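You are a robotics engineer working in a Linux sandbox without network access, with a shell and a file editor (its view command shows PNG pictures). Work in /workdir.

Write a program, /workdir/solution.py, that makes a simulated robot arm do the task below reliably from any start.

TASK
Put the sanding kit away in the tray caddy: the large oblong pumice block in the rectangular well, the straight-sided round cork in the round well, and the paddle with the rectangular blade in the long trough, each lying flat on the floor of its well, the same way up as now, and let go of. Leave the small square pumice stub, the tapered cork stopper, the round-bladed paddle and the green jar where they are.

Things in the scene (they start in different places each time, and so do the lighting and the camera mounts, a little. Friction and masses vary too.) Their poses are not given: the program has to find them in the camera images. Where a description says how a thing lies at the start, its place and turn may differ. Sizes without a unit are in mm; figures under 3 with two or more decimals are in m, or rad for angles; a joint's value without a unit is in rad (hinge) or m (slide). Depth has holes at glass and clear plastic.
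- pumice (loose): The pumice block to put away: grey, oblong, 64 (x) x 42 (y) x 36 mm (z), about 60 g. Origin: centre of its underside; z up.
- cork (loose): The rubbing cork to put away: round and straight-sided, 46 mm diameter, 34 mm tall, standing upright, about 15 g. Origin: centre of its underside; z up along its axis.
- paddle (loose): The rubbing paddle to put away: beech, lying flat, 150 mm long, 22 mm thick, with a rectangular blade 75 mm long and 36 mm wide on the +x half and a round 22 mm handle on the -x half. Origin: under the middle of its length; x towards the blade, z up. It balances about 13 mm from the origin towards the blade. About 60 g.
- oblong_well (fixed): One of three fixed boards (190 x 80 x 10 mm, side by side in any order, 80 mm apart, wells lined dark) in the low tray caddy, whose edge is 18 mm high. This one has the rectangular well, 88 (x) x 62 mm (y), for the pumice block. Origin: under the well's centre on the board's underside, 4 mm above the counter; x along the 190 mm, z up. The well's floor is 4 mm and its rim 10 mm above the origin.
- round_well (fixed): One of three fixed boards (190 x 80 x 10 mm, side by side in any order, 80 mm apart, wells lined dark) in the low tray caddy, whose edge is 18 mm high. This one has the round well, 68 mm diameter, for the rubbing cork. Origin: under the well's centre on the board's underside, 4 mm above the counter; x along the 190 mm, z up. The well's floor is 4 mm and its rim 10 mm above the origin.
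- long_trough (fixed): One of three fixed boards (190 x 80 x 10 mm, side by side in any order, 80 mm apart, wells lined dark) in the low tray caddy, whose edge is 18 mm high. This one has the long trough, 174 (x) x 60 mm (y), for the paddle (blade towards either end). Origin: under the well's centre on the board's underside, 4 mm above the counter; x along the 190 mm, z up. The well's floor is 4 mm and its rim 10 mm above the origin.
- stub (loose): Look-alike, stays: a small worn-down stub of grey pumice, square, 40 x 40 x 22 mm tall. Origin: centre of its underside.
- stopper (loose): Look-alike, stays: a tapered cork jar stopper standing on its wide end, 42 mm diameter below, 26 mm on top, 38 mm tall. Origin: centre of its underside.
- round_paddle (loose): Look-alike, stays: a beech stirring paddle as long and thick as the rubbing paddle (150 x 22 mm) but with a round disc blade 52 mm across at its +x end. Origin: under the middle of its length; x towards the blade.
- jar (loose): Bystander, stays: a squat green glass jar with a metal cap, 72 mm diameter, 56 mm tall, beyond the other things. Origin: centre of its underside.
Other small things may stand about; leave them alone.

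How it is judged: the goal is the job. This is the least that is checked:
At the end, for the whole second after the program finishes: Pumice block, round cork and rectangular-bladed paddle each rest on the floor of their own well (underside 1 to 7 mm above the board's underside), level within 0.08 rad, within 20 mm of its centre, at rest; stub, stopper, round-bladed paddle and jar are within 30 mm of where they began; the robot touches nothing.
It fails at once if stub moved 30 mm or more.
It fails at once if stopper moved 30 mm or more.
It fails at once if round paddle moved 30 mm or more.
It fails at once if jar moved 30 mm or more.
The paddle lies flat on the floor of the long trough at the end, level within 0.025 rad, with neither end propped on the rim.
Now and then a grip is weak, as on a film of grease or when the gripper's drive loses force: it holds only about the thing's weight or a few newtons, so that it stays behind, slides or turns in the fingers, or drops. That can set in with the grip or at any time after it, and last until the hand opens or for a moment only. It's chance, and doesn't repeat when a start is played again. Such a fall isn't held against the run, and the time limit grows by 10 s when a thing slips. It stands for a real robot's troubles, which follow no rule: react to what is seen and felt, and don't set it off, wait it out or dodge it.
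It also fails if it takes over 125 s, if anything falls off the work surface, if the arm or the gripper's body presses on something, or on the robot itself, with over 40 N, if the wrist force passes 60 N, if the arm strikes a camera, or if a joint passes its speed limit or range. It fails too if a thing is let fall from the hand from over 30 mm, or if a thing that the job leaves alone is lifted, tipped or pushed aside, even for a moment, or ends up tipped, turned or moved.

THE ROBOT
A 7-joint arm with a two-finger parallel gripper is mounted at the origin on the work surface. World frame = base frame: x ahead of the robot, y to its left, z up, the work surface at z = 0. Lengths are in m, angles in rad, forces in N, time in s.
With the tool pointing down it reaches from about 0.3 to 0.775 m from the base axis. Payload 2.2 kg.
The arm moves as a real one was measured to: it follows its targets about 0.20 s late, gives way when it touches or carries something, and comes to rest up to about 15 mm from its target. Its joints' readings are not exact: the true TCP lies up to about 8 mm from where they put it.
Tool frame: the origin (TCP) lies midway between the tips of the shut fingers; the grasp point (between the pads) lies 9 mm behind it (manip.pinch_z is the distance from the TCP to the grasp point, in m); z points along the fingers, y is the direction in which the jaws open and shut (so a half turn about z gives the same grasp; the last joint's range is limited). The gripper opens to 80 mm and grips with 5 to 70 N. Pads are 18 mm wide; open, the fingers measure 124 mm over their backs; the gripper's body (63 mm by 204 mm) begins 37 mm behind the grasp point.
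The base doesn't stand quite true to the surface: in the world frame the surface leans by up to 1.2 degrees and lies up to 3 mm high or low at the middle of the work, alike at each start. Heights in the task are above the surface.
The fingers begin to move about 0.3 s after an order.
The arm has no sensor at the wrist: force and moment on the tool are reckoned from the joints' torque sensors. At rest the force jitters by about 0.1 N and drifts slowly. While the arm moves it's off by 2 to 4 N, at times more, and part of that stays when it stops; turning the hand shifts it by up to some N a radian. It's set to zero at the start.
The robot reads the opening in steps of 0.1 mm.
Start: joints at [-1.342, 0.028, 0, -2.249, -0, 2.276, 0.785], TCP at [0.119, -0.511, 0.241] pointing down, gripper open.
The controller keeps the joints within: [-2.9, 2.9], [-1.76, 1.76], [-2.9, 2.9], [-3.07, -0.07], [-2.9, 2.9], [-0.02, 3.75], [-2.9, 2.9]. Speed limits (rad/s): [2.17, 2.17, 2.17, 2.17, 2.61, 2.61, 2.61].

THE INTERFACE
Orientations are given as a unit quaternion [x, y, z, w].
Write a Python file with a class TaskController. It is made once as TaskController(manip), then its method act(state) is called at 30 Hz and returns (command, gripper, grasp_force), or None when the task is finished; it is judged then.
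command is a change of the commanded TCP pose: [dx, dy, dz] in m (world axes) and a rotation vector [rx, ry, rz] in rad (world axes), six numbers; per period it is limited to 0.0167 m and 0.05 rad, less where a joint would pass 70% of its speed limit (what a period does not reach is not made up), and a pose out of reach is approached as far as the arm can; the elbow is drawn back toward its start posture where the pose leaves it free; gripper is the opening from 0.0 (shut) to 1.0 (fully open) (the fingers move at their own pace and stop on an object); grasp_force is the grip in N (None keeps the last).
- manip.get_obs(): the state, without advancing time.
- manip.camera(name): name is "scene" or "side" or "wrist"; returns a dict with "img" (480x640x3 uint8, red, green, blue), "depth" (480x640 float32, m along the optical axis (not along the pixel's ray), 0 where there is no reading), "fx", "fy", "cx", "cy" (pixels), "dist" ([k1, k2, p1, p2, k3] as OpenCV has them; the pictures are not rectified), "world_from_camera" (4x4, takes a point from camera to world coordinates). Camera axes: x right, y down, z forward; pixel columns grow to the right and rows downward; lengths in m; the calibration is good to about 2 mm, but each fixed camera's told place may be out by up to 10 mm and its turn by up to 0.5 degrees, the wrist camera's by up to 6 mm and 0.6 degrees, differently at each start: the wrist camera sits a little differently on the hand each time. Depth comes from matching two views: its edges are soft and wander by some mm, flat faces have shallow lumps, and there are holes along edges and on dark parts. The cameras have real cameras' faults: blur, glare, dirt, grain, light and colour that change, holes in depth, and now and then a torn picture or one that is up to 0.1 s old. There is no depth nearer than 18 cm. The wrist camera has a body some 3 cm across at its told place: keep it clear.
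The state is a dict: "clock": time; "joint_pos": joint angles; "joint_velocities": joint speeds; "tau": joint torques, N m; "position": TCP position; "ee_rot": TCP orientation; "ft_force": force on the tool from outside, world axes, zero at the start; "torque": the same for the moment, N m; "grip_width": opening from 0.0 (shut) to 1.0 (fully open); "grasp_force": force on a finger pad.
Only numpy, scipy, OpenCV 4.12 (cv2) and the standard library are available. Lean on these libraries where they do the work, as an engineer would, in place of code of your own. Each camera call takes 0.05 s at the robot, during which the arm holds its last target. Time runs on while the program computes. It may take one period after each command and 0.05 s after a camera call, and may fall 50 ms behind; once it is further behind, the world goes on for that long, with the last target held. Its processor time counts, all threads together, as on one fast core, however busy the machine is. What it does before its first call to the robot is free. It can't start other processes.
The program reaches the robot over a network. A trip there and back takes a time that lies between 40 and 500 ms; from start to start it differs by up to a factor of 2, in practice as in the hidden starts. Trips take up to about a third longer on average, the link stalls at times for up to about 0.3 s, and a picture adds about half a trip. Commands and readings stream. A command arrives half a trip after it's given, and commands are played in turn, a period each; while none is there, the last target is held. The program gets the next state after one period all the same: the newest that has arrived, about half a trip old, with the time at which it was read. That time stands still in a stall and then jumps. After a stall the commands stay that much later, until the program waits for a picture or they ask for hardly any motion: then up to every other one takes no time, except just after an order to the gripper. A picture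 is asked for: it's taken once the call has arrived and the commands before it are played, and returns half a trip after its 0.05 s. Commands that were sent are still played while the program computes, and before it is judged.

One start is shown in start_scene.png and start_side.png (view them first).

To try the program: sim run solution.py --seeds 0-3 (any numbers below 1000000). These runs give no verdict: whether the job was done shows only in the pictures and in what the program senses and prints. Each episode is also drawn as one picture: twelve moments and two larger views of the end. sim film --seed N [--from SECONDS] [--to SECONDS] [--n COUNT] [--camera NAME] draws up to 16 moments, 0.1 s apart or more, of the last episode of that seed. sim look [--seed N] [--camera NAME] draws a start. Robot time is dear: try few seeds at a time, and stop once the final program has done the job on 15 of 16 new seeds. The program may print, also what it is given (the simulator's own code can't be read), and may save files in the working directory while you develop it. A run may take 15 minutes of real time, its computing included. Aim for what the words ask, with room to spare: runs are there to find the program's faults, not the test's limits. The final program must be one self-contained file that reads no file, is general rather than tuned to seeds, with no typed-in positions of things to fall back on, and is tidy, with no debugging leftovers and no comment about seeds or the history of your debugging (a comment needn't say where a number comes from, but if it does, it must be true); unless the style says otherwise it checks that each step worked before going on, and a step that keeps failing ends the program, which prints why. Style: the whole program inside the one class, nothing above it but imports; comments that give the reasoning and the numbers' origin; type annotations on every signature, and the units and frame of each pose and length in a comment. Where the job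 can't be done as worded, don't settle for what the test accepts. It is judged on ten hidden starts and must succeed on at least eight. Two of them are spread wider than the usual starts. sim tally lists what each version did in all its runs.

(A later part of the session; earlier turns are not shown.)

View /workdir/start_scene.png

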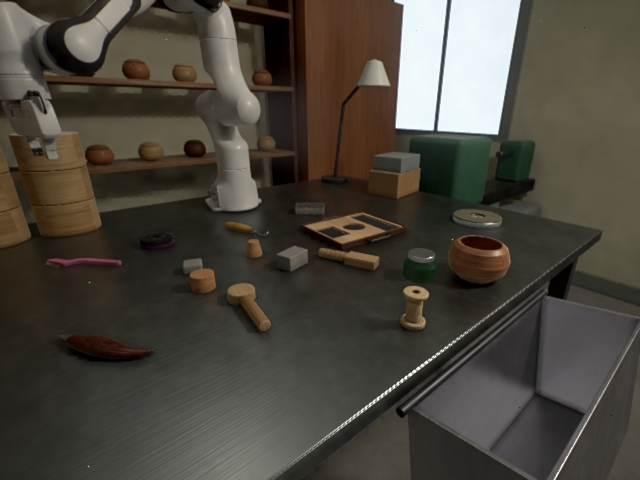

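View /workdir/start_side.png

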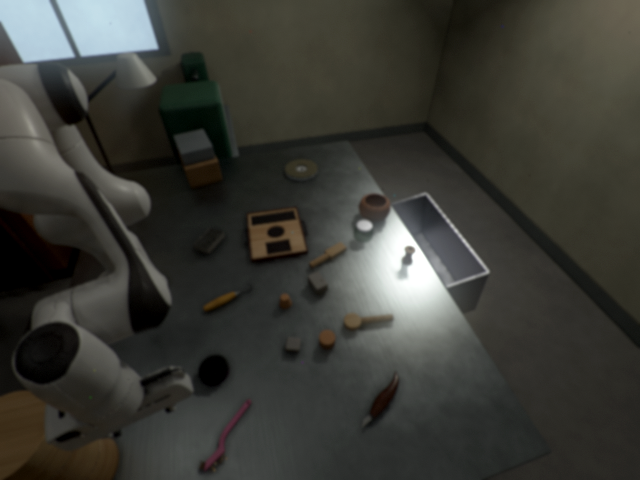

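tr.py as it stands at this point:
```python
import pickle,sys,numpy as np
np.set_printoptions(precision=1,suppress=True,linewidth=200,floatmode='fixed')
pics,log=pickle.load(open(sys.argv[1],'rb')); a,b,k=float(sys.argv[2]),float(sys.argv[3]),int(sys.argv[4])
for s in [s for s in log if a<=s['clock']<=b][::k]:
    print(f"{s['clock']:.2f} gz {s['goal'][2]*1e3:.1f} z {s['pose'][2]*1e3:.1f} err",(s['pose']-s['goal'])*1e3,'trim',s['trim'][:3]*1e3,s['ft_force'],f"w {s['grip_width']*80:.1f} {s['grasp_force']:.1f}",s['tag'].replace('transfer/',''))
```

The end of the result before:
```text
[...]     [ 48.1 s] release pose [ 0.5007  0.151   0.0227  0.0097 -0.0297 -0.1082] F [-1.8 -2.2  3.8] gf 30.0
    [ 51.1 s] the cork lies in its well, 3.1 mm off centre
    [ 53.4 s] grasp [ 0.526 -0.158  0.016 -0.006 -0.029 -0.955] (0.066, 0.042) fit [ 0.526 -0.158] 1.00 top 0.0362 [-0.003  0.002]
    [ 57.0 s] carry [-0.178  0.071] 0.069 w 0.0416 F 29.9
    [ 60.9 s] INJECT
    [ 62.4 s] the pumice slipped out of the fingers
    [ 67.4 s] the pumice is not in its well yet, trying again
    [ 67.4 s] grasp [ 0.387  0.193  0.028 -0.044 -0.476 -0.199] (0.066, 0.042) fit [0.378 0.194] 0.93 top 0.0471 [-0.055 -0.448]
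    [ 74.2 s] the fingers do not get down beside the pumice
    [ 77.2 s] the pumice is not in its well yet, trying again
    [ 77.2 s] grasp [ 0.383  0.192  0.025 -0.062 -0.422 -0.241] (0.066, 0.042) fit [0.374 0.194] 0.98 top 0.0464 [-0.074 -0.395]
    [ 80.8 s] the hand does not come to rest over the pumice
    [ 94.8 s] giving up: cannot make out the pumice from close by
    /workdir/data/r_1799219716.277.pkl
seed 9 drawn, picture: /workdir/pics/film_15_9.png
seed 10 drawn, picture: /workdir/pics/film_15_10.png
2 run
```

```bash
cd /workdir; cat > wp.py <<'E'
import pickle,sys,cv2,numpy as np
pics=pickle.load(open(sys.argv[1],'rb'))[0]
a,b=float(sys.argv[2]),float(sys.argv[3])
I=[]
for n,c,s in pics:
    if a<=s['clock']<=b:
        im=c['img'][...,::-1].copy(); cv2.putText(im,f"{s['clock']:.1f}",(10,30),0,1,(0,0,255),2); I.append(cv2.resize(im,(480,360)))
I=I[:9]
while len(I)%3: I.append(I[0]*0)
cv2.imwrite(sys.argv[4],np.vstack([np.hstack(I[i:i+3]) for i in range(0,len(I),3)]))
E
python wp.py data/r_1799219657.587.pkl 31 39 a.png; python wp.py data/r_1799219716.277.pkl 62 96 b.png; python tr.py data/r_1799219716.277.pkl 67.4 81 5; python tr.py data/r_1799219716.277.pkl 32.3 35.8 5
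```

View /workdir/a.png

View /workdir/b.png

```text
67.44 gz 209.2 z 206.9 err [  0.2  -1.9  -2.3 -10.8   6.0   5.0] trim [-0.0 -0.0  0.0] [ 2.8 -2.2 -1.4] w 80.0 0.0 pick/move
67.62 gz 186.0 z 206.9 err [ 1.1 -2.3 20.9 -3.4 83.6  7.5] trim [-0.0 -0.0  0.0] [ 2.8 -2.3 -1.4] w 80.0 0.0 pick/move
67.78 gz 143.5 z 206.2 err [  3.4  -2.7  62.6  13.2 218.0   9.6] trim [-0.0 -0.0  0.0] [ 3.0 -2.5 -0.4] w 80.0 0.0 pick/move
67.95 gz 99.3 z 191.0 err [  8.7  -4.5  91.7  21.1 284.1   7.4] trim [-0.0 -0.0  0.0] [ 0.9 -2.6  1.9] w 76.6 0.0 pick/move
68.12 gz 70.8 z 158.1 err [  6.3  -6.4  87.3  -1.6 272.5  10.4] trim [-0.0 -0.0  0.0] [-0.5 -3.2  1.6] w 66.6 0.0 pick/move
68.28 gz 67.8 z 134.4 err [  2.4  -6.8  66.6 -14.5 217.7  12.0] trim [-0.0 -0.0  0.0] [ 0.1 -2.5  1.1] w 66.0 0.0 pick/line_up/rest/wait
68.45 gz 67.8 z 120.5 err [ -1.8  -6.4  52.7 -14.6 171.9  10.3] trim [-0.0 -0.0  0.0] [ 0.3 -2.8  0.9] w 66.0 0.0 pick/line_up/rest/wait
68.61 gz 67.8 z 114.6 err [ -3.4  -6.3  46.8  -9.5 166.0   3.6] trim [-0.0 -0.0  0.0] [ 0.3 -2.7  1.0] w 66.0 0.0 pick/line_up/rest/wait
68.78 gz 67.8 z 115.1 err [ -1.3  -6.1  47.3  -6.6 163.9   0.8] trim [-0.0 -0.0  0.0] [ 0.3 -3.0  1.0] w 66.0 0.0 pick/line_up/rest/wait
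68.95 gz 67.8 z 115.5 err [ -0.5  -6.7  47.7  -5.8 163.0  -1.6] trim [0.6 6.5 0.0] [ 0.2 -2.2  0.9] w 66.0 0.0 pick/line_up/rest/wait
69.11 gz 67.8 z 115.5 err [ -0.2  -7.1  47.7  -5.6 162.8  -2.7] trim [0.6 6.5 0.0] [ 0.3 -2.0  0.7] w 66.0 0.0 pick/line_up/rest/wait
69.28 gz 67.8 z 116.7 err [  0.4  -5.8  48.9  -7.3 135.9   5.0] trim [0.6 6.5 0.0] [ 0.5 -2.7  0.7] w 66.0 0.0 pick/line_up/rest/wait
69.45 gz 67.8 z 116.7 err [  0.1  -3.9  48.9  -7.8 109.3   2.2] trim [0.6 6.5 0.0] [ 0.3 -3.0  0.5] w 66.0 0.0 pick/line_up/rest/wait
69.62 gz 67.8 z 116.6 err [  0.8  -3.4  48.8  -7.8 106.4   0.6] trim [-0.1  9.9  0.0] [ 0.6 -3.2  0.8] w 66.0 0.0 pick/line_up/rest/wait
69.78 gz 67.8 z 116.6 err [  1.3  -3.5  48.8  -7.8 106.1  -0.0] trim [-0.1  9.9  0.0] [ 0.8 -3.5  0.7] w 66.0 0.0 pick/line_up/rest/wait
69.95 gz 67.8 z 117.0 err [ 1.0 -2.7 49.2 -6.5 80.2  4.5] trim [-0.1  9.9  0.0] [ 0.7 -3.9  0.6] w 66.0 0.0 pick/line_up/rest/wait
70.12 gz 67.8 z 116.5 err [ 0.1 -1.7 48.7 -4.6 67.6  1.8] trim [-0.1  9.9  0.0] [ 1.5 -3.6  0.2] w 66.0 0.0 pick/line_up/rest/wait
70.28 gz 67.8 z 116.6 err [ 0.7 -1.5 48.8 -4.3 66.0  0.8] trim [-0.4 11.5  0.0] [ 1.9 -3.8  0.4] w 66.0 0.0 pick/line_up/rest/wait
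70.45 gz 67.8 z 116.7 err [ 1.0 -1.4 49.0 -3.8 61.5  1.9] trim [-0.4 11.5  0.0] [ 2.3 -4.1  0.4] w 66.0 0.0 pick/line_up/rest/wait
70.62 gz 67.8 z 116.4 err [-0.5 -0.3 48.7  1.1 42.0  1.2] trim [-0.4 11.5  0.0] [ 1.9 -3.4  0.0] w 66.0 0.0 pick/line_up/rest/wait
70.78 gz 66.9 z 116.4 err [-0.5  0.5 49.5  2.6 38.3 -0.3] trim [ 0.3 11.1  0.0] [ 2.1 -3.5  0.3] w 66.0 0.0 pick/move
70.95 gz 59.0 z 116.5 err [-0.0  0.4 57.5  2.7 36.9 -0.8] trim [ 0.3 11.1  0.0] [ 1.8 -3.4  0.3] w 66.0 0.0 pick/move
71.12 gz 46.6 z 117.0 err [ 0.2  0.7 70.4  6.9 22.4  2.4] trim [ 0.3 11.1  0.0] [ 1.5 -3.3  0.6] w 66.0 0.0 pick/move
71.28 gz 34.7 z 115.1 err [ 0.4  1.5 80.4  8.9 19.0  4.3] trim [ 0.3 11.1  0.0] [ 1.9 -3.5  0.8] w 66.0 0.0 pick/move
71.45 gz 28.2 z 110.5 err [ 1.5  3.3 82.3  8.2 24.7  8.6] trim [ 0.3 11.1  0.0] [ 2.1 -3.1  0.8] w 66.0 0.0 pick/move
71.62 gz 28.0 z 104.4 err [ 3.5  3.9 76.4  4.2 33.2 11.0] trim [ 0.3 11.1  0.0] [ 1.0 -3.4  1.0] w 66.0 0.0 pick/settle/rest/wait
71.78 gz 28.0 z 99.4 err [ 4.9  4.4 71.4  0.0 39.8 12.7] trim [ 0.3 11.1  0.0] [ 0.6 -2.6  1.6] w 66.0 0.0 pick/settle/rest/wait
71.95 gz 28.0 z 97.5 err [ 5.8  3.8 69.5  2.0 44.4 10.4] trim [ 0.3 11.1  0.0] [-0.1 -2.6  1.0] w 66.0 0.0 pick/settle/rest/wait
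72.12 gz 28.0 z 97.6 err [ 6.4  3.7 69.6  3.7 44.6  9.5] trim [ -6.1   7.5 -69.5] [-0.1 -2.5  1.1] w 66.0 0.0 pick/settle/rest/wait
72.28 gz 28.0 z 97.9 err [ 6.5  3.9 69.9  3.9 43.9 10.2] trim [ -6.1   7.5 -69.5] [ 0.4 -2.6  1.4] w 66.0 0.0 pick/settle/rest/wait
72.45 gz 28.0 z 87.0 err [  2.4  -0.8  59.1 -34.7  44.0  28.9] trim [ -6.1   7.5 -69.5] [ 1.2 -1.6  1.3] w 66.0 0.0 pick/settle/rest/wait
72.62 gz 28.0 z 72.5 err [ -4.0  -6.5  44.5 -42.2  75.3  26.2] trim [ -6.1   7.5 -69.5] [ 0.7 -3.5 -0.9] w 66.0 0.0 pick/settle/rest/wait
72.78 gz 28.0 z 69.0 err [ -4.6  -7.9  41.0 -39.0  84.8  21.8] trim [ -6.1   7.5 -69.5] [-0.1 -3.3  0.7] w 66.0 0.0 pick/settle/rest/wait
72.95 gz 28.0 z 69.7 err [ -4.1  -6.6  41.7 -36.2  83.2  22.2] trim [  -1.7   14.9 -110.7] [ 0.1 -3.5  1.2] w 66.0 0.0 pick/settle/rest/wait
73.11 gz 28.0 z 69.8 err [ -3.9  -6.2  41.9 -40.5  78.8  26.9] trim [  -1.7   14.9 -110.7] [ 0.5 -3.4  1.7] w 66.0 0.0 pick/settle/rest/wait
73.28 gz 28.0 z 60.3 err [ -7.5  -8.6  32.3 -65.9  78.0  43.5] trim [  -1.7   14.9 -110.7] [-0.0 -2.7  0.3] w 66.0 0.0 pick/settle/rest/wait
73.44 gz 28.0 z 52.9 err [-10.0 -11.0  24.9 -59.4  98.1  34.3] trim [  -1.7   14.9 -110.7] [-0.1 -3.1 -0.0] w 66.0 0.0 pick/settle/rest/wait
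73.62 gz 28.0 z 51.4 err [ -9.4 -10.2  23.4 -53.9 102.5  30.4] trim [  -1.7   14.9 -110.7] [ 0.0 -3.2  0.3] w 66.0 0.0 pick/settle/rest/wait
73.78 gz 28.0 z 51.9 err [ -9.1  -8.8  23.9 -52.5 100.9  31.9] trim [  -1.7   14.9 -110.7] [-0.3 -3.5 -0.3] w 66.0 0.0 pick/settle/rest/wait
73.94 gz 28.0 z 52.1 err [ -9.2  -8.2  24.1 -52.2 100.0  33.2] trim [   7.5   23.2 -134.7] [-0.2 -3.6 -0.1] w 66.0 0.0 pick/settle/rest/wait
74.11 gz 28.0 z 52.1 err [ -9.1  -8.3  24.1 -52.9  99.5  33.5] trim [   7.5   23.2 -134.7] [-0.1 -3.5  0.7] w 66.0 0.0 pick/settle/rest/wait
74.28 gz 29.9 z 49.3 err [ -7.1  -6.4  19.3 -62.7  85.4  48.7] trim [   7.0   23.0 -134.7] [-2.2 -2.5  7.4] w 66.0 2.9 rise
74.45 gz 49.2 z 47.9 err [ -5.2  -1.3  -1.2 -47.4  88.6  47.4] trim [   2.2   20.6 -134.7] [-1.7 -1.6  6.0] w 66.0 3.0 rise
74.62 gz 82.9 z 48.5 err [ -5.4  -0.8 -34.4 -42.7  93.7  43.7] trim [   1.2   20.1 -134.7] [-0.2 -3.0 -0.8] w 66.0 0.3 rise
74.78 gz 123.5 z 57.1 err [ -7.9  -2.2 -66.4 -40.0 118.6  33.3] trim [   1.2   20.1 -134.7] [-0.2 -3.6 -3.8] w 66.0 0.0 rise
74.95 gz 163.3 z 86.4 err [ -7.0   2.6 -76.9  -8.6 150.0  24.9] trim [   1.2   20.1 -134.7] [ 0.4 -5.3 -1.3] w 66.0 0.0 rise
75.12 gz 194.8 z 112.2 err [ -7.3   4.1 -82.6  -2.9 162.1  29.0] trim [   1.2   20.1 -134.7] [ 1.1 -2.9  1.1] w 66.0 0.0 rise
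75.28 gz 210.2 z 119.3 err [-15.7  -0.8 -90.9 -34.7 178.6  33.7] trim [   1.2   20.1 -134.7] [ 0.1 -2.4  1.2] w 66.0 0.0 rise
75.45 gz 210.6 z 131.8 err [-18.6  -5.3 -78.8 -64.5 118.0  35.5] trim [   1.0   17.5 -117.7] [-0.5 -2.9 -0.7] w 72.2 0.0 locate/look_over/move
75.62 gz 210.4 z 151.8 err [-17.6  -2.7 -58.5 -78.9 -92.0  42.6] trim [  0.6  10.0 -67.4] [ 0.4 -1.2  0.4] w 79.7 0.0 locate/look_over/move
75.78 gz 210.1 z 166.5 err [ -20.3  -12.9  -43.6 -125.0 -204.5   31.1] trim [  0.2   2.5 -17.0] [-0.1 -2.2 -2.8] w 80.0 0.0 locate/look_over/move
75.95 gz 210.0 z 193.8 err [ -19.4  -20.9  -16.2 -143.2 -114.2   31.6] trim [ 0.0  0.0 -0.0] [-1.4 -2.2 -1.2] w 80.0 0.0 locate/look_over/look/rest/wait
76.12 gz 210.0 z 229.0 err [ -19.7  -25.8   19.0 -141.2   61.6   42.2] trim [ 0.0  0.0 -0.0] [-0.5 -1.4  0.8] w 80.0 0.0 locate/look_over/look/rest/wait
76.28 gz 210.0 z 264.7 err [ -21.7  -30.1   54.7 -128.2  235.3   56.3] trim [ 0.0  0.0 -0.0] [-0.7 -4.0  1.5] w 80.0 0.0 locate/look_over/look/rest/wait
76.45 gz 210.0 z 276.2 err [ -15.1  -31.5   66.2 -107.2  298.8   63.1] trim [ 0.0  0.0 -0.0] [ 0.6 -3.8  0.4] w 80.0 0.0 locate/look_over/look/rest/wait
76.62 gz 210.0 z 271.9 err [ -14.6  -30.4   61.9 -102.2  321.7   68.0] trim [ 0.0  0.0 -0.0] [-0.0 -1.7 -0.1] w 80.0 0.0 locate/look_over/look/rest/wait
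76.78 gz 210.0 z 269.9 err [ -15.7  -28.4   59.9 -100.8  328.1   73.5] trim [ 0.0  0.0 -0.0] [ 0.4 -2.5  0.7] w 80.0 0.0 locate/look_over/look/rest/wait
77.19 gz 209.2 z 271.1 err [-16.0 -27.4  61.9 -94.4 331.4  76.7] trim [ 0.0  0.0 -0.0] [ 0.7 -2.8  0.4] w 80.0 0.0 pick/move
77.36 gz 185.7 z 271.2 err [-14.5 -27.4  85.6 -83.5 400.4  84.1] trim [ 0.0  0.0 -0.0] [ 0.8 -2.9  0.3] w 80.0 0.0 pick/move
77.53 gz 142.5 z 270.1 err [-11.3 -27.1 127.6 -63.3 521.8  95.5] trim [ 0.0  0.0 -0.0] [ 0.8 -2.5  1.5] w 80.0 0.0 pick/move
77.68 gz 97.6 z 252.7 err [ -5.1 -24.9 155.0 -46.1 596.3  95.3] trim [ 0.0  0.0 -0.0] [ 0.8 -2.5  2.0] w 76.6 0.0 pick/move
77.86 gz 68.8 z 210.4 err [ -3.5 -25.1 141.7 -51.9 563.6  81.2] trim [ 0.0  0.0 -0.0] [-0.2 -2.4  2.1] w 66.6 0.0 pick/move
78.03 gz 65.7 z 164.9 err [ -8.9 -28.0  99.3 -79.1 448.6  63.1] trim [ 0.0  0.0 -0.0] [-0.7 -3.0  1.0] w 66.0 0.0 pick/line_up/rest/wait
78.18 gz 65.7 z 133.8 err [-16.9 -29.0  68.1 -93.0 372.3  54.9] trim [ 0.0  0.0 -0.0] [-1.5 -3.5 -0.3] w 66.0 0.0 pick/line_up/rest/wait
78.36 gz 65.7 z 123.1 err [-20.4 -26.7  57.4 -85.4 356.2  51.1] trim [ 0.0  0.0 -0.0] [-0.9 -1.9 -1.1] w 66.0 0.0 pick/line_up/rest/wait
78.53 gz 65.7 z 123.7 err [-18.5 -26.8  58.0 -79.8 351.0  47.9] trim [ 0.0  0.0 -0.0] [-0.9 -1.6 -0.8] w 66.0 0.0 pick/line_up/rest/wait
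78.69 gz 65.7 z 123.8 err [-18.2 -26.8  58.1 -78.5 350.3  47.0] trim [18.3 26.8 -0.0] [-0.9 -1.4 -1.2] w 66.0 0.0 pick/line_up/rest/wait
78.86 gz 65.7 z 124.6 err [-16.3 -25.3  58.9 -74.4 336.8  47.7] trim [18.3 26.8 -0.0] [-0.7 -2.8 -0.9] w 66.0 0.0 pick/line_up/rest/wait
79.02 gz 65.7 z 128.2 err [ -6.9 -17.4  62.6 -62.0 227.5  43.7] trim [18.3 26.8 -0.0] [ 1.5 -3.5 -1.6] w 66.0 0.0 pick/line_up/rest/wait
79.19 gz 65.7 z 128.2 err [ -5.8 -12.1  62.5 -47.2 146.0  33.6] trim [18.3 26.8 -0.0] [ 1.9 -4.8 -1.1] w 66.0 0.0 pick/line_up/rest/wait
79.35 gz 65.7 z 127.6 err [ -6.1 -11.7  62.0 -38.8 138.3  27.8] trim [18.3 26.8 -0.0] [ 1.8 -4.7 -1.3] w 66.0 0.0 pick/line_up/rest/wait
79.53 gz 65.7 z 128.1 err [ -4.7 -13.0  62.4 -35.7 136.9  22.5] trim [18.3 26.8 -0.0] [ 1.9 -3.9 -1.8] w 66.0 0.0 pick/line_up/rest/wait
79.68 gz 65.7 z 128.2 err [ -4.3 -13.5  62.5 -35.1 136.7  20.6] trim [22.6 40.3 -0.0] [ 1.6 -3.9 -1.7] w 66.0 0.0 pick/line_up/rest/wait
79.86 gz 65.7 z 128.3 err [ -4.4 -13.1  62.6 -34.3 136.0  21.8] trim [22.6 40.3 -0.0] [ 2.0 -4.0 -2.0] w 66.0 0.0 pick/line_up/rest/wait
80.03 gz 65.7 z 128.5 err [ -5.1 -10.1  62.8 -26.5 100.7  24.7] trim [22.6 40.3 -0.0] [ 1.1 -2.9 -1.4] w 66.0 0.0 pick/line_up/rest/wait
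80.19 gz 65.7 z 127.2 err [ -5.9  -9.9  61.6 -23.2  92.8  20.3] trim [22.6 40.3 -0.0] [ 1.4 -3.0 -1.0] w 66.0 0.0 pick/line_up/rest/wait
80.36 gz 65.7 z 127.2 err [ -5.5 -10.2  61.5 -21.7  92.5  18.7] trim [28.5 50.2 -0.0] [ 1.3 -2.8 -0.9] w 66.0 0.0 pick/line_up/rest/wait
80.53 gz 65.7 z 128.0 err [ -4.7  -8.8  62.3 -18.4  79.5  20.4] trim [28.5 50.2 -0.0] [ 1.2 -3.1 -1.3] w 66.0 0.0 pick/line_up/rest/wait
80.69 gz 65.7 z 128.0 err [ -3.8  -7.0  62.4 -13.7  60.4  16.2] trim [28.5 50.2 -0.0] [ 1.4 -2.3 -0.6] w 66.0 0.0 pick/line_up/rest/wait
80.86 gz 71.0 z 127.6 err [ -3.3  -6.6  56.6 -12.6  59.0  14.2] trim [30.6 56.2 -0.0] [ 1.7 -2.6 -0.1] w 66.0 0.0 rise
32.30 gz 209.6 z 206.5 err [ 0.5 -3.0 -3.1 -8.3  6.1 -5.7] trim [-0.0 -0.0  0.0] [ 1.5 -1.8 -0.3] w 80.0 0.0 pick/move
32.57 gz 196.0 z 206.5 err [  2.0  -3.4  10.5 -23.8  11.5 -80.2] trim [-0.0 -0.0  0.0] [ 1.2 -1.9 -0.4] w 80.0 0.0 pick/move
32.68 gz 168.6 z 206.3 err [   4.8   -4.2   37.7  -54.7   22.0 -226.9] trim [-0.0 -0.0  0.0] [ 1.1 -1.8  0.1] w 80.0 0.0 pick/move
32.90 gz 134.8 z 197.7 err [   5.9   -3.7   62.9  -76.7   27.0 -345.4] trim [-0.0 -0.0  0.0] [-0.2 -2.8  1.7] w 75.2 0.0 pick/move
33.07 gz 101.7 z 186.4 err [   7.3   -3.8   84.7 -101.1   36.1 -465.2] trim [-0.0 -0.0  0.0] [-0.1 -3.3  1.4] w 60.4 0.0 pick/move
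33.23 gz 76.5 z 163.3 err [   7.2   -2.6   86.7  -93.2   32.7 -461.7] trim [-0.0 -0.0  0.0] [-1.4 -2.7  0.9] w 58.0 0.0 pick/move
33.40 gz 66.5 z 129.5 err [   3.1   -0.8   63.0  -62.3   25.5 -340.4] trim [-0.0 -0.0  0.0] [-0.4 -2.0  0.1] w 58.0 0.0 pick/move
33.57 gz 66.5 z 96.7 err [  -1.4    1.0   30.2  -27.5   15.5 -173.3] trim [-0.0 -0.0  0.0] [ 2.7 -3.6 -0.9] w 58.0 0.0 pick/line_up/rest/wait
33.73 gz 66.5 z 72.6 err [ -4.2  -0.1   6.1  -7.6   9.3 -57.0] trim [-0.0 -0.0  0.0] [ 3.4 -3.1 -0.9] w 58.0 0.0 pick/line_up/rest/wait
33.90 gz 66.5 z 62.7 err [ -5.7  -2.8  -3.8  -4.7   8.7 -14.9] trim [-0.0 -0.0  0.0] [ 3.1 -3.9  0.0] w 58.0 0.0 pick/line_up/rest/wait
34.07 gz 66.5 z 62.6 err [-5.1 -2.3 -3.9 -4.4  5.5 -6.6] trim [-0.0 -0.0  0.0] [ 3.0 -4.1  0.7] w 58.0 0.0 pick/line_up/rest/wait
34.23 gz 66.5 z 62.8 err [-5.0 -1.1 -3.7 -3.9  4.4 -4.3] trim [-0.0 -0.0  0.0] [ 2.9 -4.3  1.0] w 58.0 0.0 pick/line_up/rest/wait
34.40 gz 66.5 z 62.9 err [-4.9 -0.7 -3.6 -3.5  4.0 -3.8] trim [5.0 1.0 0.0] [ 3.1 -4.6  1.1] w 58.0 0.0 pick/line_up/rest/wait
34.57 gz 66.5 z 63.0 err [-4.8 -0.8 -3.5 -2.8  3.7 -4.4] trim [5.0 1.0 0.0] [ 3.1 -4.7  0.8] w 58.0 0.0 pick/line_up/rest/wait
34.73 gz 66.5 z 65.0 err [-0.2 -0.1 -1.5  0.3 -3.7 -4.2] trim [9.1 1.6 0.0] [ 2.6 -4.2  0.1] w 58.0 0.0 pick/line_up/rest/wait
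34.90 gz 66.5 z 66.2 err [ 3.4  0.2 -0.3  2.7 -8.8 -5.0] trim [9.1 1.6 0.0] [ 2.2 -3.4  0.9] w 58.0 0.0 pick/line_up/rest/wait
35.07 gz 66.5 z 66.2 err [  5.4   0.5  -0.3   4.3 -10.6  -3.0] trim [9.1 1.6 0.0] [ 1.6 -3.7  0.8] w 58.0 0.0 pick/line_up/rest/wait
35.23 gz 66.5 z 66.2 err [  7.8   0.9  -0.3   5.9 -12.7  -2.1] trim [9.1 1.6 0.0] [ 1.8 -3.8  0.9] w 58.0 0.0 pick/line_up/rest/wait
35.40 gz 66.5 z 65.8 err [  8.2   1.1  -0.7   6.8 -12.3  -2.4] trim [0.9 0.6 0.0] [ 1.4 -3.8  1.1] w 58.0 0.0 pick/line_up/rest/wait
35.57 gz 66.5 z 65.7 err [  8.2   1.2  -0.8   7.5 -12.1  -2.7] trim [0.9 0.6 0.0] [ 1.5 -3.9  1.3] w 58.0 0.0 pick/line_up/rest/wait
35.73 gz 68.8 z 65.0 err [ 6.7  1.5 -3.8  6.8 -6.5  3.1] trim [-7.3 -0.9  0.0] [ 2.5 -3.3  1.0] w 58.0 0.0 rise
```

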